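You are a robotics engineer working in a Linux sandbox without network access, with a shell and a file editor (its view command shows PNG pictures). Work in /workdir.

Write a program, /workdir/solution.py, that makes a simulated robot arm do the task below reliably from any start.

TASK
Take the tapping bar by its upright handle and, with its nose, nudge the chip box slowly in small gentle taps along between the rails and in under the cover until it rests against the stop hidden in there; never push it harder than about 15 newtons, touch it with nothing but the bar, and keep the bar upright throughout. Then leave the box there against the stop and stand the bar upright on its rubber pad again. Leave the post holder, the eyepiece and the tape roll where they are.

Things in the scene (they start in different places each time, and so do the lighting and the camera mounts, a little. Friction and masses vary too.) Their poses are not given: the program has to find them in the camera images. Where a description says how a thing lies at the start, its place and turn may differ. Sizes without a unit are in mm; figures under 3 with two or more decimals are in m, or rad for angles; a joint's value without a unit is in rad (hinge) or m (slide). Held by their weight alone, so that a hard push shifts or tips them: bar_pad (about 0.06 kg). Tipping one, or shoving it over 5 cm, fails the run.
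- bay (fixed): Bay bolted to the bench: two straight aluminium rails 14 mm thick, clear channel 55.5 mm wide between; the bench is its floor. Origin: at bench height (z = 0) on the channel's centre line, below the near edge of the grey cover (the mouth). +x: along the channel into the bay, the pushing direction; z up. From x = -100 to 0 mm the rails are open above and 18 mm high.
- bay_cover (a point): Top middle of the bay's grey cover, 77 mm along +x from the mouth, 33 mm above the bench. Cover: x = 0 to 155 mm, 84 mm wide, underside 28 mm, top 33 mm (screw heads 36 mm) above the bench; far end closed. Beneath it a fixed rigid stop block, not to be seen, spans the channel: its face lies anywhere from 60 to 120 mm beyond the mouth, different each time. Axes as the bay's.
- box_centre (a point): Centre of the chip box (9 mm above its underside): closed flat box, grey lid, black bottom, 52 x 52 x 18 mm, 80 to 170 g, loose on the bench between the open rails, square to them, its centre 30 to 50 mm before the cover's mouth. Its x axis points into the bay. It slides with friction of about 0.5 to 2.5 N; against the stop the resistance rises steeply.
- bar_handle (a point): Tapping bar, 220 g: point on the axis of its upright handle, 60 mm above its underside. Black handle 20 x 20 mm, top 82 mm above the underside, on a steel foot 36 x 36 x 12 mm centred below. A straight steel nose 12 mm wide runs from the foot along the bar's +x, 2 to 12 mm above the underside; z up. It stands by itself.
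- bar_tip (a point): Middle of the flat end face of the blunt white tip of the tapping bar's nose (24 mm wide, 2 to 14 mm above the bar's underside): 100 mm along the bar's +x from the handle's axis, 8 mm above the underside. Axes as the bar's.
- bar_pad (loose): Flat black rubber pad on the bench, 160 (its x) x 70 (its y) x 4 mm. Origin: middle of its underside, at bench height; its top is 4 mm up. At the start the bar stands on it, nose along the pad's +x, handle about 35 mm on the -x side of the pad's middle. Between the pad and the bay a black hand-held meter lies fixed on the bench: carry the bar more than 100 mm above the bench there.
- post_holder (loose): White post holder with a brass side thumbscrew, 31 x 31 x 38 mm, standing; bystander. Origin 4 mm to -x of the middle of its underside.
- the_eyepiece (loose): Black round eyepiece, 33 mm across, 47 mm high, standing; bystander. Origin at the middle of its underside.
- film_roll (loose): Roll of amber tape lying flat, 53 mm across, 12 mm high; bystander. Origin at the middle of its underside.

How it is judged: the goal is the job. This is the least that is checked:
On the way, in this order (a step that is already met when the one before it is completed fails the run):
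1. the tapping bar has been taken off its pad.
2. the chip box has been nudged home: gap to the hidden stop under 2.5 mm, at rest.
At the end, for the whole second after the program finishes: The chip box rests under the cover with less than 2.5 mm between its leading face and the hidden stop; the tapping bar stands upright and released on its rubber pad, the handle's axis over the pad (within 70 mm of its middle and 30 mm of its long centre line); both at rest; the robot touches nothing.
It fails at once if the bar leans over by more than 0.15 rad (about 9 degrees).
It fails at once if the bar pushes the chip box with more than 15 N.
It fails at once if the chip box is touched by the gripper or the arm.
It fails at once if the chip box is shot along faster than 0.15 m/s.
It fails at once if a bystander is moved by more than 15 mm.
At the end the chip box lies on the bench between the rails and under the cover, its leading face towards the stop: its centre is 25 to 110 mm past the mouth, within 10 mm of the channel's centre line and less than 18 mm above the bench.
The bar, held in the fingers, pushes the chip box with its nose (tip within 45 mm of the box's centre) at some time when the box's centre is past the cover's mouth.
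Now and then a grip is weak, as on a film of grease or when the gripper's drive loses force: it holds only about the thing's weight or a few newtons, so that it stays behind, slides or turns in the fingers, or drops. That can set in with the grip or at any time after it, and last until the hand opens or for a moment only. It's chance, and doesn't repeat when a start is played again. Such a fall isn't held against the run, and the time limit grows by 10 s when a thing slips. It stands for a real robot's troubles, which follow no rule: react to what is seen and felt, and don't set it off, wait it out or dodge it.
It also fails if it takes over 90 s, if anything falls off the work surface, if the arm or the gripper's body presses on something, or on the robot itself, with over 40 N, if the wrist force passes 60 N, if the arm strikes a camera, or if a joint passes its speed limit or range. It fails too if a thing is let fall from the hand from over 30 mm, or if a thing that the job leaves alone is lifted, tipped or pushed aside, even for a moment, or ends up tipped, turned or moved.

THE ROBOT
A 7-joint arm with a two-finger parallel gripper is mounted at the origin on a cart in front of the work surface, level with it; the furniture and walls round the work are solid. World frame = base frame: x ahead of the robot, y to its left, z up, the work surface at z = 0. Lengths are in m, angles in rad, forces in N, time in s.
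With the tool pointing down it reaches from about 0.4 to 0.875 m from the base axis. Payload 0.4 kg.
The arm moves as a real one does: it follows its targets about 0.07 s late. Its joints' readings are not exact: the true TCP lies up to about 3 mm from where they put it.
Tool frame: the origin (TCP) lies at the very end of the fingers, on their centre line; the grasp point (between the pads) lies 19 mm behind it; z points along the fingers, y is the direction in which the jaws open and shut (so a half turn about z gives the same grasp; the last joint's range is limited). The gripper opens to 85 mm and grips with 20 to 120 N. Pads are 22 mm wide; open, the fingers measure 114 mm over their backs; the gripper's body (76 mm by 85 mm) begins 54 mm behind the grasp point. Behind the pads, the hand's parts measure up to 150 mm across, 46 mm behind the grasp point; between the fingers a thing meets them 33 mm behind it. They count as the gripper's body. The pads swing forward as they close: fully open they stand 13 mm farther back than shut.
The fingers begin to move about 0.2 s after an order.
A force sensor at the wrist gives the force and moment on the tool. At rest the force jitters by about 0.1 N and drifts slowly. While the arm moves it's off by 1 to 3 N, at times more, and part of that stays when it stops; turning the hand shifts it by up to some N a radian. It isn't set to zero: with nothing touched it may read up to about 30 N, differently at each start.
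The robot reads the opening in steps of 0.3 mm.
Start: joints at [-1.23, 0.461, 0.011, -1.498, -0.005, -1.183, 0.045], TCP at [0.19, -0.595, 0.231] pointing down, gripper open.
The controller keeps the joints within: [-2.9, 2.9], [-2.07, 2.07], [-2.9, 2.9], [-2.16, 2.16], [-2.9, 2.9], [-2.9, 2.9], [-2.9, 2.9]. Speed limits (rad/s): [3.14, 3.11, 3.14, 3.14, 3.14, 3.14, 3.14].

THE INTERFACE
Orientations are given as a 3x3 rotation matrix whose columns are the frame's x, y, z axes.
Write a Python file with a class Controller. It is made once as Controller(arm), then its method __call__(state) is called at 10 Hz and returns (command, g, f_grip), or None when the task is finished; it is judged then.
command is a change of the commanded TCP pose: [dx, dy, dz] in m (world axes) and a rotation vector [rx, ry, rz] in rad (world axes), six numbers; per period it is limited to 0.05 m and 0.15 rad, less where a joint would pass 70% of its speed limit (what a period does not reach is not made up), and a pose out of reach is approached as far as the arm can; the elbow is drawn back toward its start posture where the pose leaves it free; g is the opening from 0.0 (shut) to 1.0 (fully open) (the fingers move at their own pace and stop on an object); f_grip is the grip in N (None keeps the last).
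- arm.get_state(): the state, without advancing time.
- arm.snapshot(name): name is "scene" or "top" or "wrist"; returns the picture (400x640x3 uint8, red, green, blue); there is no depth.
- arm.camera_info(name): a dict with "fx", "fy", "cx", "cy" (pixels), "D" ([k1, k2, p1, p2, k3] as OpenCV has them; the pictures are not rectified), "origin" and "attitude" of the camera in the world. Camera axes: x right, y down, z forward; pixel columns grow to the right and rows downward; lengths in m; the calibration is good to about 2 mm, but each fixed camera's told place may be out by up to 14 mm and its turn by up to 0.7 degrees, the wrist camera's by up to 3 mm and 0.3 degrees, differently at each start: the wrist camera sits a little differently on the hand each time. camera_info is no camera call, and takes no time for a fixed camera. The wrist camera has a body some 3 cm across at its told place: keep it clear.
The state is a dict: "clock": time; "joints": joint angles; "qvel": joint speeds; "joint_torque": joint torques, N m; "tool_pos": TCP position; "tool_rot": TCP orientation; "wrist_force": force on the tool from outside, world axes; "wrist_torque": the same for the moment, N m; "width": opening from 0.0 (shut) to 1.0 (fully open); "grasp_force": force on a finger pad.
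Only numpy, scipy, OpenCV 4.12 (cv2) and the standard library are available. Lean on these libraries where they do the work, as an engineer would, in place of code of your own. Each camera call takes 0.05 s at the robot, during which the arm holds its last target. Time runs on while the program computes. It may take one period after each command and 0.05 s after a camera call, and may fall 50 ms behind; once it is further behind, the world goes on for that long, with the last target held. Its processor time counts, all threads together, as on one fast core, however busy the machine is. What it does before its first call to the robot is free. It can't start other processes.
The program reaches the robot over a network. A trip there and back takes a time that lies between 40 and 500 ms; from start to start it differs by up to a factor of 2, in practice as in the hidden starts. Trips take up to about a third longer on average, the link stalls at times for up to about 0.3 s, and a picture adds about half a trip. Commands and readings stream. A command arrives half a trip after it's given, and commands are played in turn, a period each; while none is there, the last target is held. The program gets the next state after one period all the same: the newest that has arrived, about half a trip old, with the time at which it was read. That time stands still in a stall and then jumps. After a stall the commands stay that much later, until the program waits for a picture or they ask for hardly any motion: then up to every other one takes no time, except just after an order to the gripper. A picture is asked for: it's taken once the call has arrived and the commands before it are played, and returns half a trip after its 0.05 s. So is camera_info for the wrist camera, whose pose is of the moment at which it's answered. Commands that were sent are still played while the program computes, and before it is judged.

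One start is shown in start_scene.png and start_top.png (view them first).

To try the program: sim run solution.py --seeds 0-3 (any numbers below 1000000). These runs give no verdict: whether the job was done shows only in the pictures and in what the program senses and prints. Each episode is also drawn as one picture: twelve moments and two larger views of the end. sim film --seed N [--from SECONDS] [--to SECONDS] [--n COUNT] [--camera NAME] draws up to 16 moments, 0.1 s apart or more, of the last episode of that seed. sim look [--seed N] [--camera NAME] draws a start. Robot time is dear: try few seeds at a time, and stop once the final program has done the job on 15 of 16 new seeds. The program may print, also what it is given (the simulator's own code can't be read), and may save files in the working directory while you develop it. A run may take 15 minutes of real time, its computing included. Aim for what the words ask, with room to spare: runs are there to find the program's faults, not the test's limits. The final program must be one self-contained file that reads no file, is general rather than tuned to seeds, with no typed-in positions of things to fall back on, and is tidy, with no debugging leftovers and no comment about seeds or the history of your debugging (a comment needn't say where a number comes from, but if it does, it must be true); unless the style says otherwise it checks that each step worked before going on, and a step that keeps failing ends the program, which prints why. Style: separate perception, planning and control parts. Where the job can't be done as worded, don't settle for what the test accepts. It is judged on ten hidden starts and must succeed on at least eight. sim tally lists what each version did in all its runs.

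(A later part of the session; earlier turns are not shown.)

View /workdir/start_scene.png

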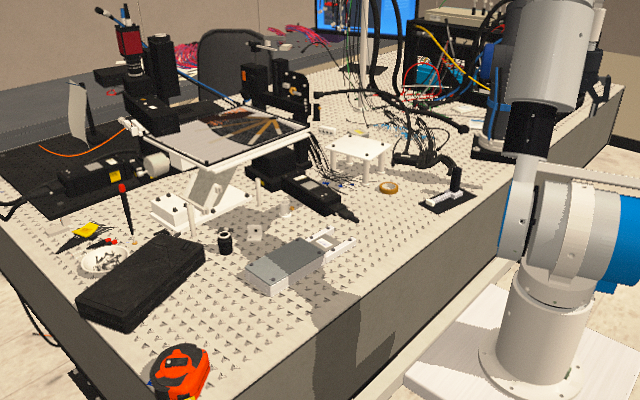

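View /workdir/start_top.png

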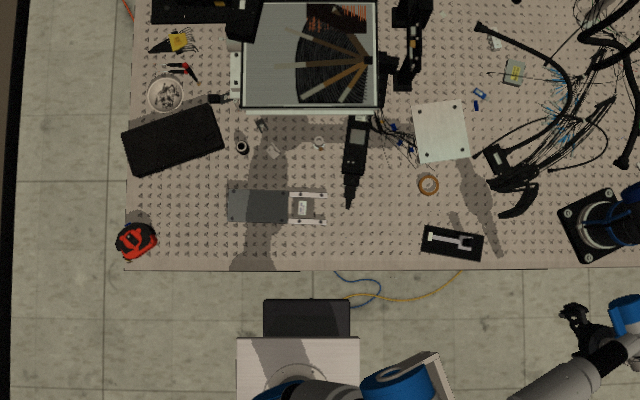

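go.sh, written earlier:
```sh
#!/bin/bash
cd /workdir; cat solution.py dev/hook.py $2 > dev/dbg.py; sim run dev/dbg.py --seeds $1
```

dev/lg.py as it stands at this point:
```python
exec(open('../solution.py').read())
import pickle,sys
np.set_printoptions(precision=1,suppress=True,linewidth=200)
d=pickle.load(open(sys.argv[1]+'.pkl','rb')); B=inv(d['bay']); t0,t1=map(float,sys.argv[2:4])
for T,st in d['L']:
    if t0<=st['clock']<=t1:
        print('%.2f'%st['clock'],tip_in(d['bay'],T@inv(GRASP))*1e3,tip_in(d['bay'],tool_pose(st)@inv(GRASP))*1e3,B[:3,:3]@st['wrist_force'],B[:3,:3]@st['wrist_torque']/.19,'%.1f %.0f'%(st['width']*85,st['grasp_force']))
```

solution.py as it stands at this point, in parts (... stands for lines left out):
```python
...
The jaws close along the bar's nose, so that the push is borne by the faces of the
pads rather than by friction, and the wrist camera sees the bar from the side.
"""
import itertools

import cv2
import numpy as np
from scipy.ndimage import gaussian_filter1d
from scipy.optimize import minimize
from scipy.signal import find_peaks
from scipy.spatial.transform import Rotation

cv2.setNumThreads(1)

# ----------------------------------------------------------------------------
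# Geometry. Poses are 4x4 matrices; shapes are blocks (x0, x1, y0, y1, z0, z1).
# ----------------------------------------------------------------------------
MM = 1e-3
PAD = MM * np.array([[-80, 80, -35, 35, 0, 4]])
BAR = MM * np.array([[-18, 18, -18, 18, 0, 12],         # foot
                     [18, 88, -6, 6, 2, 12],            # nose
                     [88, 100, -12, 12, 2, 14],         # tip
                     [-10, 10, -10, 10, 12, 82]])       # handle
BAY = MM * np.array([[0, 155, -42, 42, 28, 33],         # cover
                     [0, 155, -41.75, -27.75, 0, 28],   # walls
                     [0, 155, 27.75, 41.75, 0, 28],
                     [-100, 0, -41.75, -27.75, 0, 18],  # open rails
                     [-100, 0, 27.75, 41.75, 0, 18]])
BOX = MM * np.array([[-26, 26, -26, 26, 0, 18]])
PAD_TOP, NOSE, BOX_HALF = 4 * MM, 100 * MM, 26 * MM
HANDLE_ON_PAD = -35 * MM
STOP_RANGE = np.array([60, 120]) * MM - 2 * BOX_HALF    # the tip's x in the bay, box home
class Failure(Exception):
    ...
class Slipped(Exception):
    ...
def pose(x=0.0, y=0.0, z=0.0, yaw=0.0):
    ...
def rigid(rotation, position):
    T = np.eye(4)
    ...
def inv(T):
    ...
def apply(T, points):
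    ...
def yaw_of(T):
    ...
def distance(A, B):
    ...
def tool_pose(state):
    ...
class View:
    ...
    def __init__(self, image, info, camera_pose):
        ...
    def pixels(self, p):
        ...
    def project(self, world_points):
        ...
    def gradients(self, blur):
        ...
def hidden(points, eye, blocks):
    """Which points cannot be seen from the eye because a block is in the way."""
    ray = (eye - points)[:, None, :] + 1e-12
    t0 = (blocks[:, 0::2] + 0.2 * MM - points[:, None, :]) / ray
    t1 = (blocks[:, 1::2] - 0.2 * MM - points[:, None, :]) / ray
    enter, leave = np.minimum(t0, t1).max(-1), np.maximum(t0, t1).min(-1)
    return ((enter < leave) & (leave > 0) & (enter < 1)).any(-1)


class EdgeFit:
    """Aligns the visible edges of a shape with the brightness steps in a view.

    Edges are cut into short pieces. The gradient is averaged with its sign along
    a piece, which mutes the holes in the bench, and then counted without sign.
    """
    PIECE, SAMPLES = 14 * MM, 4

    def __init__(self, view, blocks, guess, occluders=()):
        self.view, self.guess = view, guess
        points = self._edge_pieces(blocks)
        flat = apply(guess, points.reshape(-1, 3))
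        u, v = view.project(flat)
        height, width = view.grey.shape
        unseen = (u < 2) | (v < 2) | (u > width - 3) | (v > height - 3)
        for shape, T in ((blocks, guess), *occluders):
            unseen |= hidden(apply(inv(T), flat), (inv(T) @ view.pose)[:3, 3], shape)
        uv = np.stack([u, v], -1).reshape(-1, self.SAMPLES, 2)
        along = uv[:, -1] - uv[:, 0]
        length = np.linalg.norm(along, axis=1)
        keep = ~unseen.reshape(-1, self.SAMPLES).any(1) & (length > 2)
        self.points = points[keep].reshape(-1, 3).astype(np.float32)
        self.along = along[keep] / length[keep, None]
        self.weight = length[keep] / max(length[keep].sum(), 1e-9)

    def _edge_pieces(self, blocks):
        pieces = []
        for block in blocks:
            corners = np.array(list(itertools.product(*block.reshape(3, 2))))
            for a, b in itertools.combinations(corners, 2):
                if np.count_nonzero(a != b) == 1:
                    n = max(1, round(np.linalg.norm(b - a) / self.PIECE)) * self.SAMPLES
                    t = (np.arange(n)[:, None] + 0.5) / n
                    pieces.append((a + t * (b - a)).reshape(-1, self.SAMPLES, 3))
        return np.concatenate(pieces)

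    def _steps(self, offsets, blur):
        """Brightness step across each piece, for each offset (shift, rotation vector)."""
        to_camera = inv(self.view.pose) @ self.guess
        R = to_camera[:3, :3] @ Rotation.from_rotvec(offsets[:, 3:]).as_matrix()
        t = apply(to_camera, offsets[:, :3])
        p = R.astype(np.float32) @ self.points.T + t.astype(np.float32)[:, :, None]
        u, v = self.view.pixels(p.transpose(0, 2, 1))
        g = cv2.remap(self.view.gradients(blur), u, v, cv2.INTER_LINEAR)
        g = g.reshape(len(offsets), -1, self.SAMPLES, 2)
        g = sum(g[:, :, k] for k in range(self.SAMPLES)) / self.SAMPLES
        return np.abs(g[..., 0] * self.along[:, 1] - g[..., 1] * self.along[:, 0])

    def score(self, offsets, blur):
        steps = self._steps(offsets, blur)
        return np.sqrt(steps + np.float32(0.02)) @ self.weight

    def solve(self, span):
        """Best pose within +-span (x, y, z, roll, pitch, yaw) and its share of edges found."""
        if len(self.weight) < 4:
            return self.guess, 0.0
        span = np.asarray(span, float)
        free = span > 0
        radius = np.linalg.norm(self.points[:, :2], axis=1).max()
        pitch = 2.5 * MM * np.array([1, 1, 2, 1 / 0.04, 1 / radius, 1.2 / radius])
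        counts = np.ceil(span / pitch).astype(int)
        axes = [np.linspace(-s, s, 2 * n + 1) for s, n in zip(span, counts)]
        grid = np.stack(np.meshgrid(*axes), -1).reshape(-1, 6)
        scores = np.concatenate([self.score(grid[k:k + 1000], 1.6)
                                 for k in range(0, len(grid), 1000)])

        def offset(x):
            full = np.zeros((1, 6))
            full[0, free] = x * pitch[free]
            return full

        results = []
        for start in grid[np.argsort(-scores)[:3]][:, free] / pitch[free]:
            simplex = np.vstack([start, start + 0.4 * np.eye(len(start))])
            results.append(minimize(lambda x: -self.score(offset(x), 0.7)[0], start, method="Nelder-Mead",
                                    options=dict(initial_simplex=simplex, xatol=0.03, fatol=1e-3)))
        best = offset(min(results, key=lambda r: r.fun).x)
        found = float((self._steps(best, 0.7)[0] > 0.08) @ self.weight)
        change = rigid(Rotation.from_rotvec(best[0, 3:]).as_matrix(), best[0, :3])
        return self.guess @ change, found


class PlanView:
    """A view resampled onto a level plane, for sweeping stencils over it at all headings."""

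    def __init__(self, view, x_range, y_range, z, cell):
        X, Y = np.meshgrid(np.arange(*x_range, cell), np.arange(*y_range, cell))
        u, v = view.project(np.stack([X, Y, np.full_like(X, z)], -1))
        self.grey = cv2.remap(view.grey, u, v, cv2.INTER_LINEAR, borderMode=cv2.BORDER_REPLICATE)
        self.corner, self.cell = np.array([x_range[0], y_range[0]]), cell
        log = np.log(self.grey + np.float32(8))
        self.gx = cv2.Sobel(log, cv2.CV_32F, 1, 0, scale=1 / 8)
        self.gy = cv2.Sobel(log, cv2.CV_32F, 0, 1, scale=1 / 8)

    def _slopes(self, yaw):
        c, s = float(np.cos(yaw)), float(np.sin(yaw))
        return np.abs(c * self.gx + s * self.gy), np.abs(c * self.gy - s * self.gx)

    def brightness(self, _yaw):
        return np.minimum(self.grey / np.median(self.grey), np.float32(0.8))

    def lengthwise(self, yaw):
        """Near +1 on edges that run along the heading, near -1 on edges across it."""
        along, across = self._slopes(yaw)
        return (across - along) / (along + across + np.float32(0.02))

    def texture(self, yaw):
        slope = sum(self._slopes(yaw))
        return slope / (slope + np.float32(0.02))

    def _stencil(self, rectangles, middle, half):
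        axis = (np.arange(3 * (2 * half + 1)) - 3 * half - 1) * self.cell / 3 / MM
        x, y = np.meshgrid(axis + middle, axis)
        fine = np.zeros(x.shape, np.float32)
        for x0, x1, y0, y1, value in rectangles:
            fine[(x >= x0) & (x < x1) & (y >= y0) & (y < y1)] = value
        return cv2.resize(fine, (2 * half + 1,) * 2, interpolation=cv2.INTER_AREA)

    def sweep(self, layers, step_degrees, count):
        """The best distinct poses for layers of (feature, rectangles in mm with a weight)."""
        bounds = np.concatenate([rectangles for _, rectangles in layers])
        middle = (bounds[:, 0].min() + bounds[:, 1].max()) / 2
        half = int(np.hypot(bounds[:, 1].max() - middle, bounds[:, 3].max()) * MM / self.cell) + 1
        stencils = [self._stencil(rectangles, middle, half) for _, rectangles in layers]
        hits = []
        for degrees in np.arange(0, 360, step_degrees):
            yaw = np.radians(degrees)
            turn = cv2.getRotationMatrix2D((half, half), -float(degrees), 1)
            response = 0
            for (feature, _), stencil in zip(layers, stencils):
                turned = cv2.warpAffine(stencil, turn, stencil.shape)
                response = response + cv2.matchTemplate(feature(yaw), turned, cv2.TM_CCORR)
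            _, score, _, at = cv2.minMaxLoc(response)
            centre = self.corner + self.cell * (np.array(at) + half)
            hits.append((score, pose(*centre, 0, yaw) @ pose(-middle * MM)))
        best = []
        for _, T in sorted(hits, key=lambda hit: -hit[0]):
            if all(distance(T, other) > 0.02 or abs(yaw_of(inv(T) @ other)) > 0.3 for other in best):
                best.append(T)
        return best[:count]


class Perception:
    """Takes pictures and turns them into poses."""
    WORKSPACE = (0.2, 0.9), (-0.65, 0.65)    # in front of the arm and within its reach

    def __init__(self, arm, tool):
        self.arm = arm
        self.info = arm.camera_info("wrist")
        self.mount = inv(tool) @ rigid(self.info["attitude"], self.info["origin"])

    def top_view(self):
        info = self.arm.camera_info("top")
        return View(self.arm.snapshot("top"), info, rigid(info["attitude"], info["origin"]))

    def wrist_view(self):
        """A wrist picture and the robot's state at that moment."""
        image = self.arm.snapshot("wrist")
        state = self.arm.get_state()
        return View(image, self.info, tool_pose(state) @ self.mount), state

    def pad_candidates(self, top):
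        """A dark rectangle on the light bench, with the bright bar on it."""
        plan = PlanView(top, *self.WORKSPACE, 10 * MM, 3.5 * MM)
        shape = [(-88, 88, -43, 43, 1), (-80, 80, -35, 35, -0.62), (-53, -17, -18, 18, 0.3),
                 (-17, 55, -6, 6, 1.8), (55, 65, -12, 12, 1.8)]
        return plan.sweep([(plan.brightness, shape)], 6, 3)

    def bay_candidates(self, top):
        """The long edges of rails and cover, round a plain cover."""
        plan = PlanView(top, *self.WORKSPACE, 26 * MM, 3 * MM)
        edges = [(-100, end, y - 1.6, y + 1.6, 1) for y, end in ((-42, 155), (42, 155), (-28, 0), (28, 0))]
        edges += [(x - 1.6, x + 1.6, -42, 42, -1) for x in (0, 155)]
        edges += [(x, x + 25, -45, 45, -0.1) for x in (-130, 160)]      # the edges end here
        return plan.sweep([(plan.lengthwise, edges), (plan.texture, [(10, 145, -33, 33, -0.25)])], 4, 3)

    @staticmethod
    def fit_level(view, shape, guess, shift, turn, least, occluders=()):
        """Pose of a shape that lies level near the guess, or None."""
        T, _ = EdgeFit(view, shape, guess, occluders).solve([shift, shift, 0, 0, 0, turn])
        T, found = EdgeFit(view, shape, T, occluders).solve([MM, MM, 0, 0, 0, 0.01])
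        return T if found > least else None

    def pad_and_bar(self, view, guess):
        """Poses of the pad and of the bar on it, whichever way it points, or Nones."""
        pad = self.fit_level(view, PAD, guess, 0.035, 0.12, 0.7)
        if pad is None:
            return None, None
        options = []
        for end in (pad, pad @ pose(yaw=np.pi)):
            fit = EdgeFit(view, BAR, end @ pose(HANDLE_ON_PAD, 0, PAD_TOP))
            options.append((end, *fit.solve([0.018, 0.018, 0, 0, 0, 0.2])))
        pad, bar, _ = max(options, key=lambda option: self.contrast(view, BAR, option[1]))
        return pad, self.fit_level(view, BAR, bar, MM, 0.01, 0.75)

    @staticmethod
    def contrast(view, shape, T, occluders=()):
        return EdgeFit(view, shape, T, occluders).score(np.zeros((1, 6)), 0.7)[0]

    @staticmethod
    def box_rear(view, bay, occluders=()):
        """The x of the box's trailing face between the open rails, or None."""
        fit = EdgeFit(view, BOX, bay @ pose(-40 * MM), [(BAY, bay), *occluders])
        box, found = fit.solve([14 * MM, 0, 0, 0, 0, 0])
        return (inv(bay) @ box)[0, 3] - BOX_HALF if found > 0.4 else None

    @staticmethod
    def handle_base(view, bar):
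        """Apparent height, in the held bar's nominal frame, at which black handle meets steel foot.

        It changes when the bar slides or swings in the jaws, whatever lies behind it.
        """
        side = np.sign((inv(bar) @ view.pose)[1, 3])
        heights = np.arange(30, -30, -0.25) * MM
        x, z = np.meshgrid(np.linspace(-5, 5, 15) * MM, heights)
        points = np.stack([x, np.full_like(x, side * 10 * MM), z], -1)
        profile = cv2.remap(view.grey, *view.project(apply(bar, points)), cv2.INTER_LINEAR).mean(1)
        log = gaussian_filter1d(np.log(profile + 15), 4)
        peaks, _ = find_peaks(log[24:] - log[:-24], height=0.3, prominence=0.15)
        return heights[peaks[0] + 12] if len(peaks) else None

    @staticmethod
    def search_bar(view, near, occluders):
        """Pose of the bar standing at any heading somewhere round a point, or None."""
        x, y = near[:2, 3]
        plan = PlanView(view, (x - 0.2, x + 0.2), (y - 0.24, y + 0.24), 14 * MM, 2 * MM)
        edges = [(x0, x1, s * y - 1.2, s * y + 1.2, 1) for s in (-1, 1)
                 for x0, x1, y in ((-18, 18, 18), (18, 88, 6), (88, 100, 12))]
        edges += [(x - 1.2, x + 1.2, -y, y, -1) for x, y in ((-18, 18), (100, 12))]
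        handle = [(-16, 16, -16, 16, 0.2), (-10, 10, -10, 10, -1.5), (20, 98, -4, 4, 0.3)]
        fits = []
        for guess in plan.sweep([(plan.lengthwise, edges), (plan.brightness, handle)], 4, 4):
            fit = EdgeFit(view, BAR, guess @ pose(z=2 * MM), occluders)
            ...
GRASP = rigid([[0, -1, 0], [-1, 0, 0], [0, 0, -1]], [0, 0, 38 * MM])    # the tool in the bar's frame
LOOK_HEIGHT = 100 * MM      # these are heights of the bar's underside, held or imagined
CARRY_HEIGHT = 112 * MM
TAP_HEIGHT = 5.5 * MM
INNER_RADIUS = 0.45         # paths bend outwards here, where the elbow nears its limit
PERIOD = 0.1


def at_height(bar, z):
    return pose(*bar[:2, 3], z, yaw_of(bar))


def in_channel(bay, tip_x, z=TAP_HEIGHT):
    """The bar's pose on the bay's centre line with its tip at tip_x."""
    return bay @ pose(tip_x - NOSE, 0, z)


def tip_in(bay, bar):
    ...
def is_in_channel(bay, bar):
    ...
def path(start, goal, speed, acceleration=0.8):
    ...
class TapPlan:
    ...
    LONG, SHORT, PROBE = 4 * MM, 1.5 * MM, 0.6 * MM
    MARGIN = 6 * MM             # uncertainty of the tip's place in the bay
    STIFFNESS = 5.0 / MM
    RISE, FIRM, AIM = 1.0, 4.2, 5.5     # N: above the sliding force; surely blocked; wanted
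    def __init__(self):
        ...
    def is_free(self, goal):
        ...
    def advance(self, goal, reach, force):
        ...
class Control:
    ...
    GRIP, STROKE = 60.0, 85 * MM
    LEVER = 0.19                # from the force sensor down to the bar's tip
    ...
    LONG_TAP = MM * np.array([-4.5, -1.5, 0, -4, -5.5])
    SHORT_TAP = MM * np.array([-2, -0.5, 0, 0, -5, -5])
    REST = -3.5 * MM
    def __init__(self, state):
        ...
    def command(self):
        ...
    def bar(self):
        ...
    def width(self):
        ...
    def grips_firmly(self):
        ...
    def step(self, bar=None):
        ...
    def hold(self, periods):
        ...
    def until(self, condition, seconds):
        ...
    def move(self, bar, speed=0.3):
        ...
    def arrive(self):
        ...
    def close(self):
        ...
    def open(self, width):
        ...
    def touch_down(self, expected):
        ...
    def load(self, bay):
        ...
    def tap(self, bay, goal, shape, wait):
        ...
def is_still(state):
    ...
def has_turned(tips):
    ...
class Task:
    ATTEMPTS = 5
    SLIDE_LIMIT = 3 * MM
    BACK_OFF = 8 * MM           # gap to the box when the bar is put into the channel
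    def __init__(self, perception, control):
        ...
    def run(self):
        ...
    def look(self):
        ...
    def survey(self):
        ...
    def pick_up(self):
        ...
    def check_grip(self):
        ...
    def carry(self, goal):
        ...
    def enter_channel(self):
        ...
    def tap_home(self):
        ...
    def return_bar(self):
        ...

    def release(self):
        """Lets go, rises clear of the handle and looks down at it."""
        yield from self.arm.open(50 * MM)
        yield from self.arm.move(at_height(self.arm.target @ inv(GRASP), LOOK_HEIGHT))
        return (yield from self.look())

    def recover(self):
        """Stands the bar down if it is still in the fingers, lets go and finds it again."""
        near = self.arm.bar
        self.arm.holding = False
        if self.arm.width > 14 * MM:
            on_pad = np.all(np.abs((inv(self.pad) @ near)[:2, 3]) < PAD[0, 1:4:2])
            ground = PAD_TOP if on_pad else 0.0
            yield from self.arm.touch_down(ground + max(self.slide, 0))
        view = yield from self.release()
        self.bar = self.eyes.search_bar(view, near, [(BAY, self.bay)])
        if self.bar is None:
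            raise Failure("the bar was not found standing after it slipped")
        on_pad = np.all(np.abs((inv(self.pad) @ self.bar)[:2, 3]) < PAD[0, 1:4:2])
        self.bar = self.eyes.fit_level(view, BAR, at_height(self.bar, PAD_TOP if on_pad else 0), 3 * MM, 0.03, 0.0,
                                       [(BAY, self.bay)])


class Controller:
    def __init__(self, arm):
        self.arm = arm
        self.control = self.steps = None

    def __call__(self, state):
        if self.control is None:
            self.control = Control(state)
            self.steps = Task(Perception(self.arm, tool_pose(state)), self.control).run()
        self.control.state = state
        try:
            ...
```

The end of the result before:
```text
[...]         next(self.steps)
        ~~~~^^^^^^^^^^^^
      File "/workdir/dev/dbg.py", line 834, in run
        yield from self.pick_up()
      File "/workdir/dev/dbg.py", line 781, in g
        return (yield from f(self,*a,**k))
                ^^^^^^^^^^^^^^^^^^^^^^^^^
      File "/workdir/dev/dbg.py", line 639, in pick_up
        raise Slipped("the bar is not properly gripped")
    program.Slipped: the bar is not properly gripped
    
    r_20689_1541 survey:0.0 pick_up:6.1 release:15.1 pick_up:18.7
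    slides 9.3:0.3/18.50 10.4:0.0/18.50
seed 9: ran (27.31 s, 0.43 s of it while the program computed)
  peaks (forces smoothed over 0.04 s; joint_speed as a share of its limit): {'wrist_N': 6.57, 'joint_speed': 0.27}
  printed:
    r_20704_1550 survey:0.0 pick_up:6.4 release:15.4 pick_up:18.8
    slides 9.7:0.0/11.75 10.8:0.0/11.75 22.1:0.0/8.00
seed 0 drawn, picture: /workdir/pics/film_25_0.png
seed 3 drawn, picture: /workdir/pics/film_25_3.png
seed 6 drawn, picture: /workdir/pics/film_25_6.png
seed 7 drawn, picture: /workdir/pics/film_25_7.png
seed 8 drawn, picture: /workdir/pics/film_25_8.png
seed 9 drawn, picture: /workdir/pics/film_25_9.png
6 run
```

```bash
cd /workdir/dev; cat > v.py <<'E'
exec(open('../solution.py').read())
import glob,pickle
rows=[]
for f in sorted(glob.glob('r_206*')+glob.glob('r_207*')):
    d=pickle.load(open(f,'rb')); print(f)
    rows.append(np.hstack([d['V'][k][0][:320,40:600] for k in [t[0] for t in d['truth'][:2]]+[-1]]))
cv2.imwrite('o.png',np.vstack(rows)[...,::-1])
E
python3 v.py; python3 lg.py r_20689_1541 20 23; python3 lg.py r_20670_1511 12 14.5
```

View /workdir/dev/o.png

View /workdir/pics/film_25_0.png

```text
r_20670_1509.pkl
r_20670_1511.pkl
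r_20673_1508.pkl
r_20689_1541.pkl
r_20704_1550.pkl
20.07 [-100.1   92.4    0. ] [-99.6  91.4  21.9] [ 1.6 -1.4  5.1] [ 0.4 -0.1 -0.1] 51.0 0
20.18 [-100.1   92.4    0. ] [-99.8  92.3  10.2] [ 0.9 -0.8  3.7] [ 0.4 -0.1 -0.1] 51.0 0
20.26 [-100.1   92.4    0. ] [-100.    92.8    3.3] [ 0.5 -1.   3.8] [ 0.4 -0.  -0.1] 51.0 0
20.38 [-100.1   92.4    0. ] [-100.2   93.    -0. ] [ 0.3 -0.9  4. ] [ 0.4 -0.1 -0.1] 51.0 0
20.47 [-100.1   92.4    0. ] [-100.3   92.8   -0. ] [ 0.7 -0.9  3.8] [ 0.3 -0.  -0. ] 51.0 0
20.52 [-100.1   92.4    0. ] [-100.3   92.9   -0. ] [ 0.5 -0.8  3.9] [ 0.4 -0.1 -0.1] 51.0 0
20.52 [-100.1   92.4    0. ] [-100.3   92.9   -0. ] [ 0.5 -0.8  3.9] [ 0.4 -0.1 -0.1] 51.0 0
20.77 [-100.1   92.4    0. ] [-100.3   92.9    0. ] [ 0.6 -1.2  3.9] [ 0.4 -0.1 -0.1] 39.0 0
20.88 [-100.1   92.4    0. ] [-100.4   92.9    0. ] [ 0.5 -1.1  4.1] [ 0.3 -0.  -0.1] 22.9 0
20.98 [-100.1   92.4    0. ] [-100.4   92.7    0. ] [ 1.1 -1.   9.8] [ 0.6 -1.5 -0.1] 19.2 59
21.08 [-100.1   92.4    0. ] [-100.4   92.7    0. ] [ 1.2 -1.   9.5] [ 0.5 -1.2 -0.1] 19.2 59
12.07 [-106.9   28.2  112. ] [-149.5   30.3  113.8] [-0.3 -2.  -2.9] [-0.  -0.2  0.1] 19.2 61
12.16 [-103.9   28.   112. ] [-134.1   28.9  113.9] [-0.2 -2.2 -1.8] [-0.  -0.1  0. ] 19.2 61
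12.28 [-103.9   28.   108.3] [-117.2   27.6  113.9] [ 0.9 -1.1 -0.6] [ 0.  -0.3  0. ] 19.8 22
12.38 [-103.9   28.    98.4] [-107.7   27.   114. ] [ 1.9 -1.2 -2. ] [ 0.1 -0.5  0. ] 19.2 63
12.47 [-103.9   28.    84. ] [-103.2   26.7  113.9] [ 0.2 -1.6 -1.7] [ 0.1 -0.3  0.1] 19.2 63
12.57 [-103.9   28.    67. ] [-103.1   25.8  112.8] [ 0.2 -1.8 -1.2] [0.1 0.  0.1] 19.2 63
12.67 [-103.9   28.    49. ] [-104.7   24.7  106.6] [ 0.2 -2.2 -0.3] [-0.1  0.3  0. ] 19.2 63
12.77 [-103.9   28.    32. ] [-105.    25.3   92.3] [-0.4 -2.1 -2.1] [0.1 0.1 0. ] 19.2 63
12.87 [-103.9   28.    17.6] [-105.    25.6   75.2] [-0.1 -1.8 -2.2] [-0.   0.1  0. ] 19.2 63
12.97 [-103.9   28.     7.7] [-104.9   25.7   57.2] [ 0.5 -3.9 -1.5] [-0.   0.1  0.1] 19.2 63
13.07 [-103.9   28.     4. ] [-104.9   26.    38.2] [-1.  -2.3 -1.5] [-0.1  0.1  0. ] 19.2 63
13.18 [-103.9   28.     4. ] [-105.    26.3   22.9] [ 0.2 -2.5 -3. ] [-0.1  0.1  0. ] 19.2 63
13.28 [-103.9   28.     4. ] [-105.2   26.7   11.5] [-2.2 -1.9 -2.8] [-0.3  0.9 -0.1] 19.2 63
13.38 [-103.9   28.     4. ] [-105.2   27.7    5.5] [-1.7 -2.7 -1.3] [-0.2  1.5 -0.2] 19.2 63
13.47 [-103.9   28.     2.3] [-105.1   27.8    4.7] [-1.8 -2.1 -1.8] [ 0.1  2.2 -0.2] 19.2 63
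13.57 [-103.9   28.     0.5] [-105.1   27.7    4.7] [-2.2 -1.5 -1.7] [ 0.3  2.9 -0.3] 19.2 63
13.67 [-103.9   28.     0.5] [-105.1   27.7    4.7] [-2.7 -1.4 -1.3] [ 0.6  3.4 -0.3] 19.2 64
13.78 [-103.9   28.     0.5] [-105.    27.6    4.7] [-2.1  2.6 18.3] [ 4.   3.1 -0.3] 19.2 66
13.87 [-103.9   28.     0.5] [-105.    27.6    4.6] [-0.   6.6 40. ] [ 7.2  1.9 -0.3] 19.2 69
13.97 [-103.9   28.     0.5] [-105.    27.6    4.7] [-0.3  6.6 38.4] [ 7.6  2.3 -0.3] 19.2 69
14.06 [-103.9   28.     0.5] [-105.    27.6    4.7] [-0.4  6.9 38.5] [ 7.6  2.3 -0.3] 19.2 69
14.17 [-103.9   28.     0.5] [-104.7   26.2    4.4] [ 0.8 -1.7  1.3] [-0.1 -0.3  0.1] 23.8 0
14.28 [-103.9   28.     0.5] [-104.9   26.3    3. ] [ 0.1 -2.4  0.3] [-0.3  0.1  0.1] 39.8 0
14.36 [-103.9   28.     3.9] [-105.    26.7    2.3] [-0.1 -1.8  0.2] [-0.1  0.1  0.1] 49.6 0
14.47 [-103.9   28.    13.1] [-105.    27.     1.8] [ 0.  -2.   0.2] [-0.1  0.   0.1] 49.9 0
```

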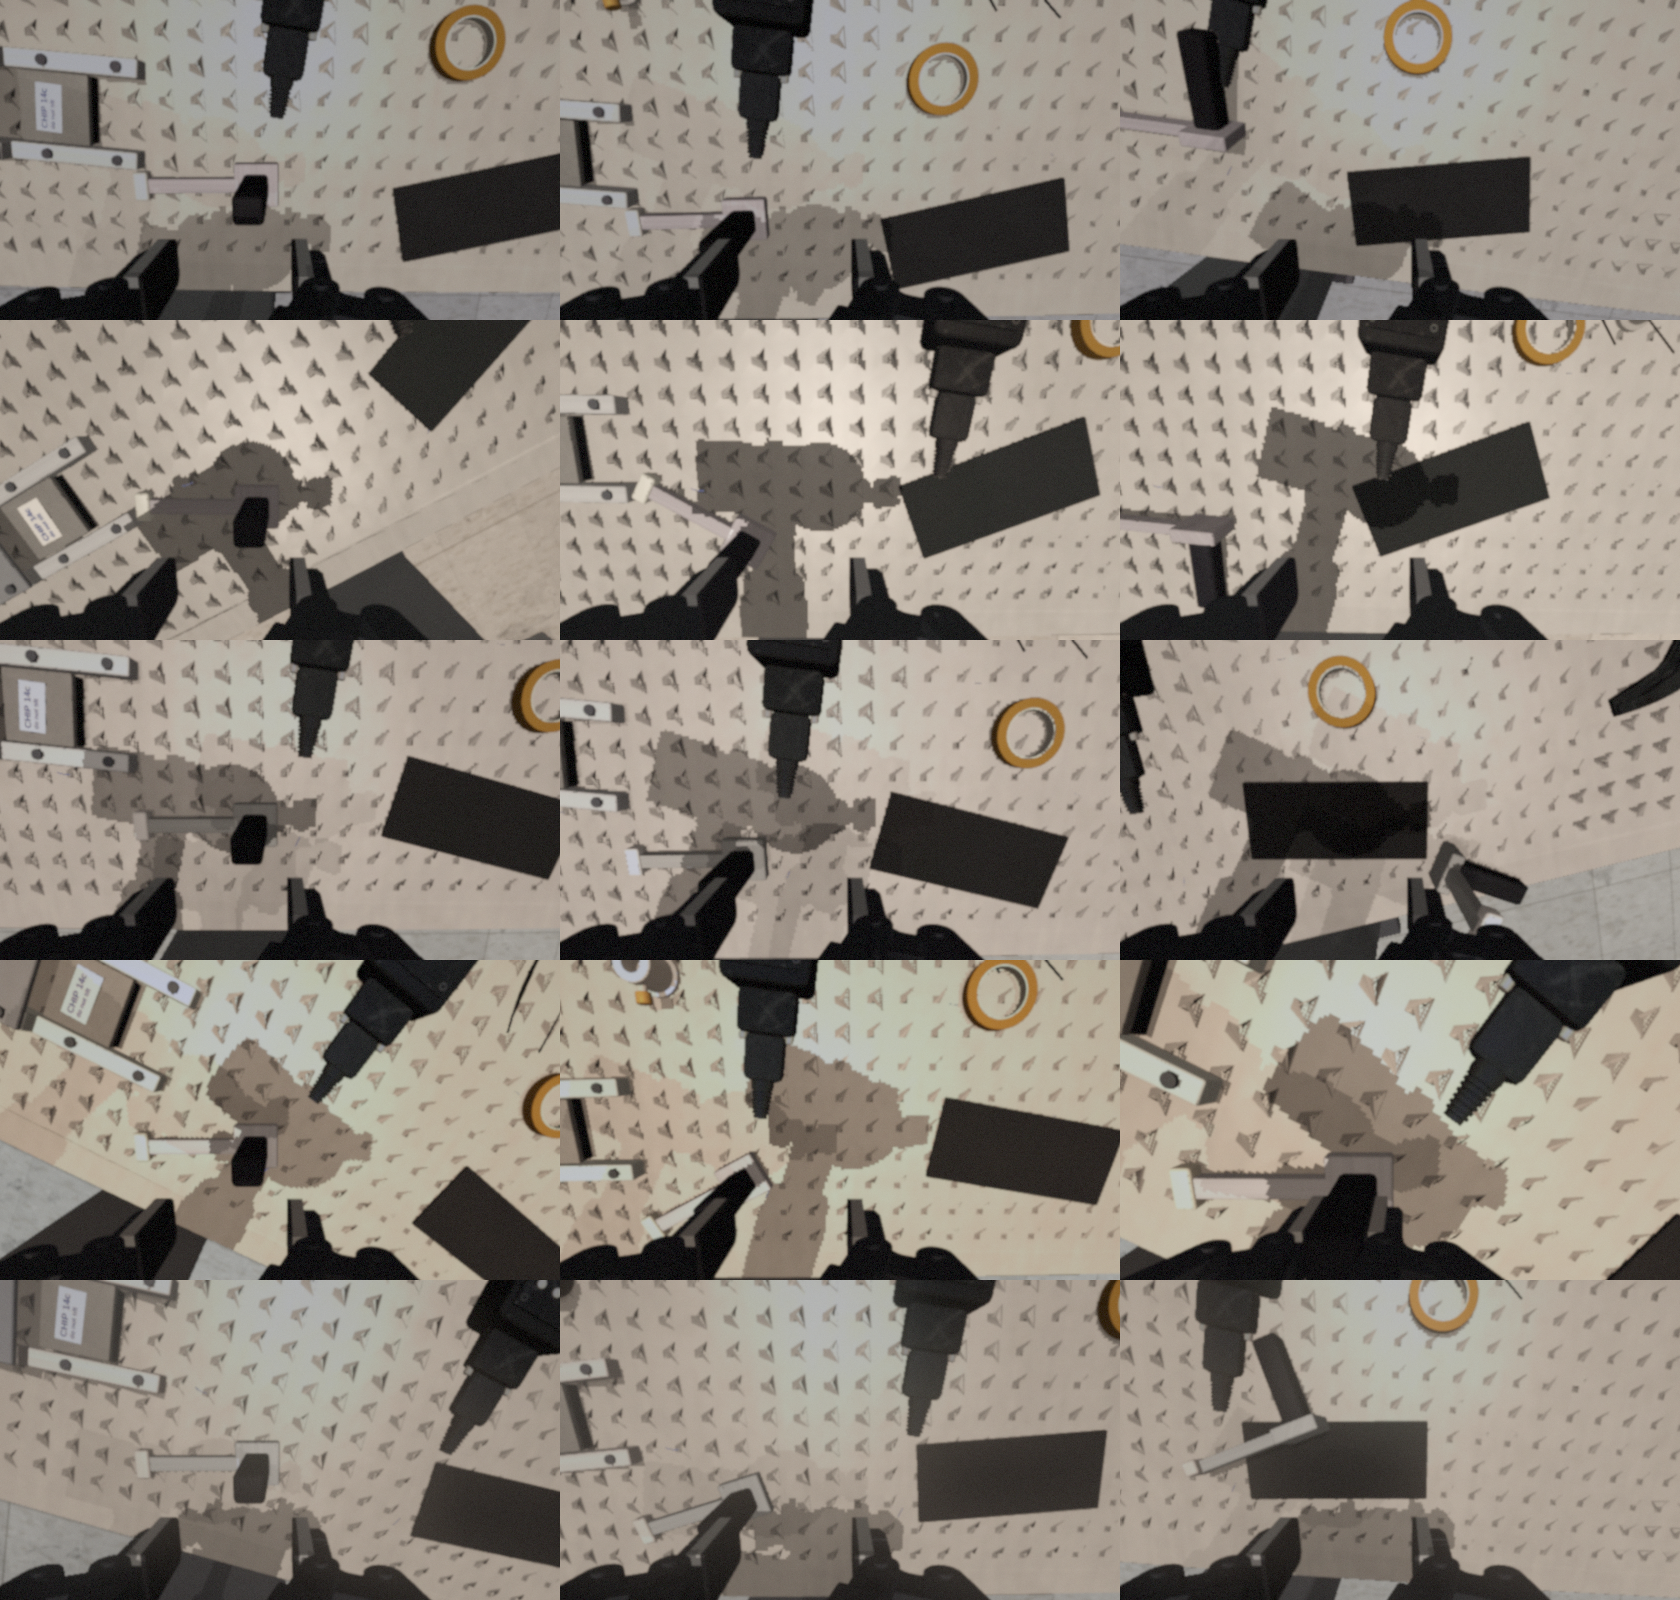

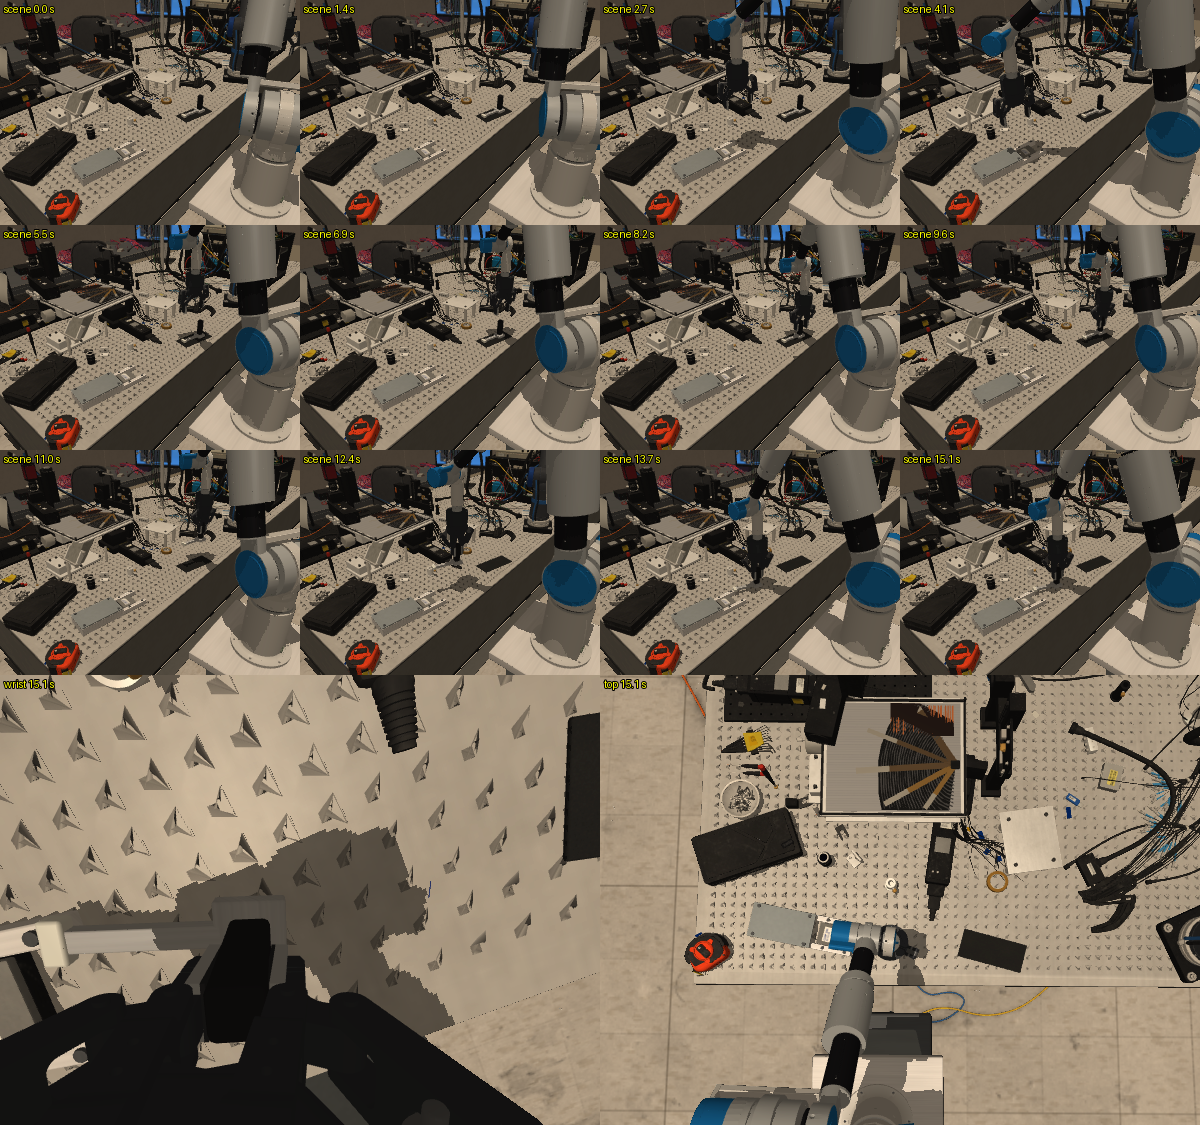

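```bash
cd /workdir/dev; python3 - <<'E'
s=open('../solution.py').read()
s=s.replace("np.arange(30, -30, -0.25)","np.arange(42, -30, -0.25)")
a=s.index("    @staticmethod\n    def search_bar"); b=s.index("# ----------------------------------------------------------------------------\n# Planning")
s=s[:a]+'''    @staticmethod
    def handle_contrast(view, places):
        """For each place: how much darker a handle standing there is seen than its foot (log ratio)."""
        towards = view.pose[:2, 3] - places[:, :2]
        bearing = np.arctan2(towards[:, 1], towards[:, 0])[:, None]

        def brightness(radius, angles, heights):
            angle = bearing + angles
            offsets = np.stack(np.broadcast_arrays(radius * np.cos(angle), radius * np.sin(angle), heights), -1)
            return cv2.remap(view.log, *view.project(places[:, None] + offsets), cv2.INTER_LINEAR)

        handle = brightness(5.5 * MM, np.tile(np.arange(4) * np.pi / 2, 4), MM * np.repeat([22, 40, 58, 76], 4))
        foot = brightness(15.5 * MM, np.linspace(-1.2, 1.2, 7), 12 * MM)
        return np.sort(foot)[:, 1] - np.sort(handle)[:, -2]

    def bar_candidates(self, view, near):
        """Likely poses of a bar standing within a hand's breadth or two of a pose."""
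        axis = np.arange(-0.15, 0.15, 2.5 * MM)
        x, y = np.meshgrid(axis + near[0, 3], axis + near[1, 3])
        score = self.handle_contrast(view, np.stack([x, y, np.full_like(x, 2 * MM)], -1).reshape(-1, 3))
        score = score.reshape(x.shape)
        peaks = np.flatnonzero((score == maximum_filter(score, 15)) & (score > 0.3))
        return [pose(x.flat[k], y.flat[k], 0, yaw_of(near)) for k in sorted(peaks, key=lambda k: -score.flat[k])]

    def standing_bar(self, view, guess, turn, occluders):
        """Pose of the bar standing near the guess, or None. Steel hardly shows on the bench; the handle does."""
        fits = [EdgeFit(view, BAR, guess @ pose(yaw=yaw), occluders).solve([0.01, 0.01, 0, 0, 0, 0.15])[0]
                for yaw in np.linspace(-turn, turn, 1 + 2 * round(turn / 0.3))]
        bar = max(fits, key=lambda T: self.contrast(view, BAR, T, occluders))
        return bar if self.handle_contrast(view, bar[None, :3, 3])[0] > 0.3 else None


'''+s[b:]
s=s.replace("import gaussian_filter1d","import gaussian_filter1d, maximum_filter")
a=s.index("    def recover("); b=s.index("class Controller:")
s=s[:a]+'''    def recover(self):
        """Stands the bar down if it is still in the fingers, lets go and finds it again."""
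        self.arm.holding = False
        yield from self.arm.hold(2)
        near = on_ground(self.arm.target @ inv(GRASP), self.pad)
        held = self.arm.width > 14 * MM
        if held:
            yield from self.arm.touch_down(near[2, 3] + max(self.slide, 0))
        view = yield from self.release()
        occluders = [(BAY, self.bay)]
        self.bar = self.eyes.standing_bar(view, near, 0 if held else 0.6, occluders)
        if self.bar is not None:
            return
        for guess in self.eyes.bar_candidates(view, near)[:3]:
            guess = on_ground(guess, self.pad)
            yield from self.arm.move(at_height(guess, LOOK_HEIGHT))
            self.bar = self.eyes.standing_bar((yield from self.look()), guess, 0.6, occluders)
            if self.bar is not None:
                return
        raise Failure("the bar was not found standing after it slipped")


'''+s[b:]
s=s.replace('''def in_channel(bay''','''def on_ground(bar, pad):
    """The bar's pose when stood down where it is, on the pad if any of it is over the pad."""
    outline = apply(inv(pad) @ bar, MM * np.array([[-18, -18, 0], [-18, 18, 0], [18, -18, 0], [18, 18, 0]]))
    return at_height(bar, PAD_TOP if (np.abs(outline[:, :2]) < PAD[0, 1:4:2]).all(1).any() else 0.0)


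def in_channel(bay''',1).replace("if any of it is","if its foot is")
open('../solution.py','w').write(s)
E
cat > t2.py <<'E'
exec(open('../solution.py').read())
import glob,pickle,time
np.set_printoptions(precision=3,suppress=True,linewidth=200)
P=Perception.__new__(Perception)
for f in sorted(glob.glob('r_206*')+glob.glob('r_207*')):
    d=pickle.load(open(f,'rb')); print(f)
    for k,T in d['truth']:
        v=View(*d['V'][k][:3]); near=tool_pose(d['V'][k][3])@inv(GRASP); t=time.time()
        c=P.bar_candidates(v,near)
        if T is None: print('  lying:',len(c),[P.handle_contrast(v,x[None,:3,3]+[0,0,.002])[0].round(2) for x in c]); continue
        b=P.standing_bar(v,T@pose(.004,-.004,0,.3),.6,[(BAY,d['bay'])])
        print('  ',[int(distance(x,T)*1e3) for x in c],None if b is None else (((inv(T)@b)[:2,3]*1e3).round(1),round(float(yaw_of(inv(T)@b)),3),P.handle_contrast(v,b[None,:3,3])),'%.2f'%(time.time()-t))
E
python3 t2.py; ./go.sh 0,3,6-9
```

```text
r_20670_1509.pkl
   [144, 162, 143, 141, 93, 0, 122, 152, 83, 99, 106, 150, 72] (array([-1.8, -1.3]), 0.001, array([1.258], dtype=float32)) 0.14
   [186, 200, 212, 177, 114, 183, 6, 104, 131, 138, 171, 82, 111, 126] None 0.13
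  lying: 12 [np.float32(5.22), np.float32(1.69), np.float32(1.51), np.float32(1.47), np.float32(1.37), np.float32(1.29), np.float32(1.25), np.float32(1.15), np.float32(0.97), np.float32(0.87), np.float32(0.69), np.float32(0.68)]
r_20670_1511.pkl
   [141, 154, 145, 172, 155, 146, 2, 116, 103, 90, 82, 147, 43, 57, 140, 52] (array([-1.3,  0.9]), -0.016, array([0.981], dtype=float32)) 0.15
   [186, 175, 121, 109, 174, 179, 197, 5, 85, 163, 113, 106, 123, 167] None 0.13
  lying: 12 [np.float32(5.34), np.float32(5.21), np.float32(4.05), np.float32(1.49), np.float32(1.45), np.float32(1.03), np.float32(0.9), np.float32(0.88), np.float32(0.86), np.float32(0.82), np.float32(0.75), np.float32(0.51)]
r_20673_1508.pkl
   [140, 146, 156, 138, 116, 3, 94, 98, 104, 80, 151, 174, 153, 37, 39] (array([-0.4, -1. ]), -0.004, array([1.258], dtype=float32)) 0.13
   [197, 109, 171, 2, 134, 111, 109, 95, 84, 114, 123, 120, 107, 92] (array([-2.1, -6. ]), 0.735, array([0.361], dtype=float32)) 0.12
  lying: 14 [np.float32(5.31), np.float32(5.31), np.float32(1.81), np.float32(1.53), np.float32(1.41), np.float32(1.39), np.float32(0.97), np.float32(0.97), np.float32(0.81), np.float32(0.7), np.float32(0.69), np.float32(0.63), np.float32(0.62), np.float32(0.5)]
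r_20689_1541.pkl
   [138, 140, 139, 156, 111, 97, 151, 4, 94, 127, 65, 152, 97] (array([-0.8,  0.3]), -0.01, array([1.32], dtype=float32)) 0.14
   [190, 169, 109, 179, 132, 2, 164, 96, 91, 92, 122, 121, 126, 163, 123] (array([ 1.4, -1.8]), 0.24, array([0.561], dtype=float32)) 0.13
r_20704_1550.pkl
   [142, 144, 193, 206, 134, 148, 145, 3, 93, 152, 95, 144, 117, 88] (array([-1.8, -2.2]), 0.0, array([0.84], dtype=float32)) 0.12
   [184, 176, 124, 174, 114, 181, 156, 167, 111, 122, 4, 78, 92, 119] (array([ 0. , -1.3]), 0.0, array([0.56], dtype=float32)) 0.12
  lying: 10 [np.float32(5.28), np.float32(1.14), np.float32(1.07), np.float32(0.84), np.float32(0.84), np.float32(0.82), np.float32(0.71), np.float32(0.61), np.float32(0.46), np.float32(0.39)]
seed 0: ran (66.96 s, 0.53 s of it while the program computed)
  peaks (forces smoothed over 0.04 s; joint_speed as a share of its limit): {'wrist_N': 6.8, 'joint_speed': 0.26}
  printed:
    box home: stop 107 mm past the mouth, last tap 6.8 N
    done: the bar stands on its pad
    r_20852_1677 survey:0.0 pick_up:6.3 enter_channel:9.6 tap_home:14.6 return_bar:55.6 release:63.5
    slides 9.6:0.3/16.50 10.7:0.0/16.50 12.5:0.3/16.50 13.8:0.5/16.50 57.5:0.3/16.50 58.5:0.3/16.50 61.4:0.3/16.50
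    taps 40 period 0.76 maxstride 2.49 slideF 0.3 (54.9 51.3 0.0N) (56.4 53.8 0.1N) (57.9 54.8 0.5N) (59.4 55.0 7.1N) (59.1 55.0 6.8N)
seed 3: ran (41.5 s, 0.53 s of it while the program computed)
  peaks (forces smoothed over 0.04 s; joint_speed as a share of its limit): {'wrist_N': 11.69, 'joint_speed': 0.34}
  printed:
    box home: stop 65 mm past the mouth, last tap 5.9 N
    done: the bar stands on its pad
    r_20833_1678 survey:0.0 pick_up:6.4 enter_channel:9.8 tap_home:14.5 return_bar:31.3 release:38.1
    slides 9.8:-0.3/16.50 10.9:0.0/16.50 12.6:-0.3/16.50 13.8:0.0/16.50 32.5:-0.3/16.50 33.6:0.0/16.50 36.4:-0.3/16.50
    taps 11 period 0.70 maxstride 2.13 slideF 0.5 (11.8 10.6 0.5N) (13.3 11.9 0.4N) (14.8 12.6 3.8N) (15.1 12.6 5.4N) (15.2 12.6 5.9N)
seed 6: ran (67.03 s, 0.53 s of it while the program computed)
  peaks (forces smoothed over 0.04 s; joint_speed as a share of its limit): {'wrist_N': 10.48, 'joint_speed': 0.33}
  printed:
    box home: stop 117 mm past the mouth, last tap 6.3 N
    done: the bar stands on its pad
    r_20849_1680 survey:0.0 pick_up:6.0 enter_channel:9.3 tap_home:14.2 return_bar:55.9 release:63.6
    slides 9.3:0.0/11.25 10.4:0.0/11.25 12.2:-0.3/11.25 13.5:-0.3/11.25 57.9:-0.3/11.25 59.0:-0.3/11.25 61.8:0.0/11.25
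    taps 45 period 0.72 maxstride 2.06 slideF 0.4 (63.0 62.1 0.4N) (64.5 63.1 0.3N) (66.0 64.7 0.2N) (67.5 65.3 4.7N) (67.7 65.3 6.3N)
seed 7: ran (64.0 s, 0.5 s of it while the program computed)
  peaks (forces smoothed over 0.04 s; joint_speed as a share of its limit): {'wrist_N': 13.33, 'joint_speed': 0.23}
  printed:
    box home: stop 112 mm past the mouth, last tap 7.0 N
    done: the bar stands on its pad
    r_20851_1679 survey:0.0 pick_up:6.2 enter_channel:9.6 tap_home:14.8 return_bar:52.3 release:60.5
    slides 9.6:0.3/15.25 10.8:0.3/15.25 12.7:0.3/15.25 14.1:0.0/15.25 54.2:0.0/15.25 55.4:0.3/15.25 58.3:0.3/15.25
    taps 42 period 0.70 maxstride 2.15 slideF 0.4 (58.5 57.3 0.6N) (60.0 58.4 0.5N) (61.5 59.9 0.3N) (63.0 60.2 5.9N) (62.9 60.2 7.0N)
seed 8: ran (62.16 s, 0.53 s of it while the program computed)
  peaks (forces smoothed over 0.04 s; joint_speed as a share of its limit): {'wrist_N': 16.26, 'joint_speed': 0.24}
  printed:
    box home: stop 111 mm past the mouth, last tap 5.8 N
    done: the bar stands on its pad
    r_20892_1710 survey:0.0 pick_up:6.2 enter_channel:9.3 tap_home:14.3 return_bar:51.1 release:58.8
    slides 9.3:0.0/18.75 10.4:0.0/18.75 12.4:0.0/18.75 13.6:-0.3/18.75 52.9:0.0/18.75 54.1:0.3/18.75 57.0:-0.3/18.75
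    taps 41 period 0.70 maxstride 2.14 slideF 0.4 (57.2 55.8 0.4N) (58.7 57.6 0.3N) (60.2 58.8 2.2N) (60.8 58.9 5.9N) (60.7 58.9 5.8N)
seed 9: ran (43.34 s, 0.47 s of it while the program computed)
  peaks (forces smoothed over 0.04 s; joint_speed as a share of its limit): {'wrist_N': 13.56, 'joint_speed': 0.27}
  printed:
    box home: stop 68 mm past the mouth, last tap 6.1 N
    done: the bar stands on its pad
    r_20892_1718 survey:0.0 pick_up:6.4 enter_channel:9.6 tap_home:14.5 return_bar:32.8 release:39.9
    slides 9.6:0.0/9.75 10.7:0.0/9.75 12.5:0.3/9.75 13.8:0.0/9.75 34.0:0.3/9.75 35.1:0.0/9.75 38.0:0.0/9.75
    taps 14 period 0.70 maxstride 1.98 slideF 0.3 (15.9 14.7 0.5N) (17.4 15.7 2.9N) (17.9 15.7 3.9N) (18.2 15.8 6.3N) (18.1 15.8 6.1N)
seed 0 drawn, picture: /workdir/pics/film_31_0.png
seed 3 drawn, picture: /workdir/pics/film_31_3.png
seed 6 drawn, picture: /workdir/pics/film_31_6.png
seed 7 drawn, picture: /workdir/pics/film_31_7.png
seed 8 drawn, picture: /workdir/pics/film_31_8.png
seed 9 drawn, picture: /workdir/pics/film_31_9.png
6 run
```

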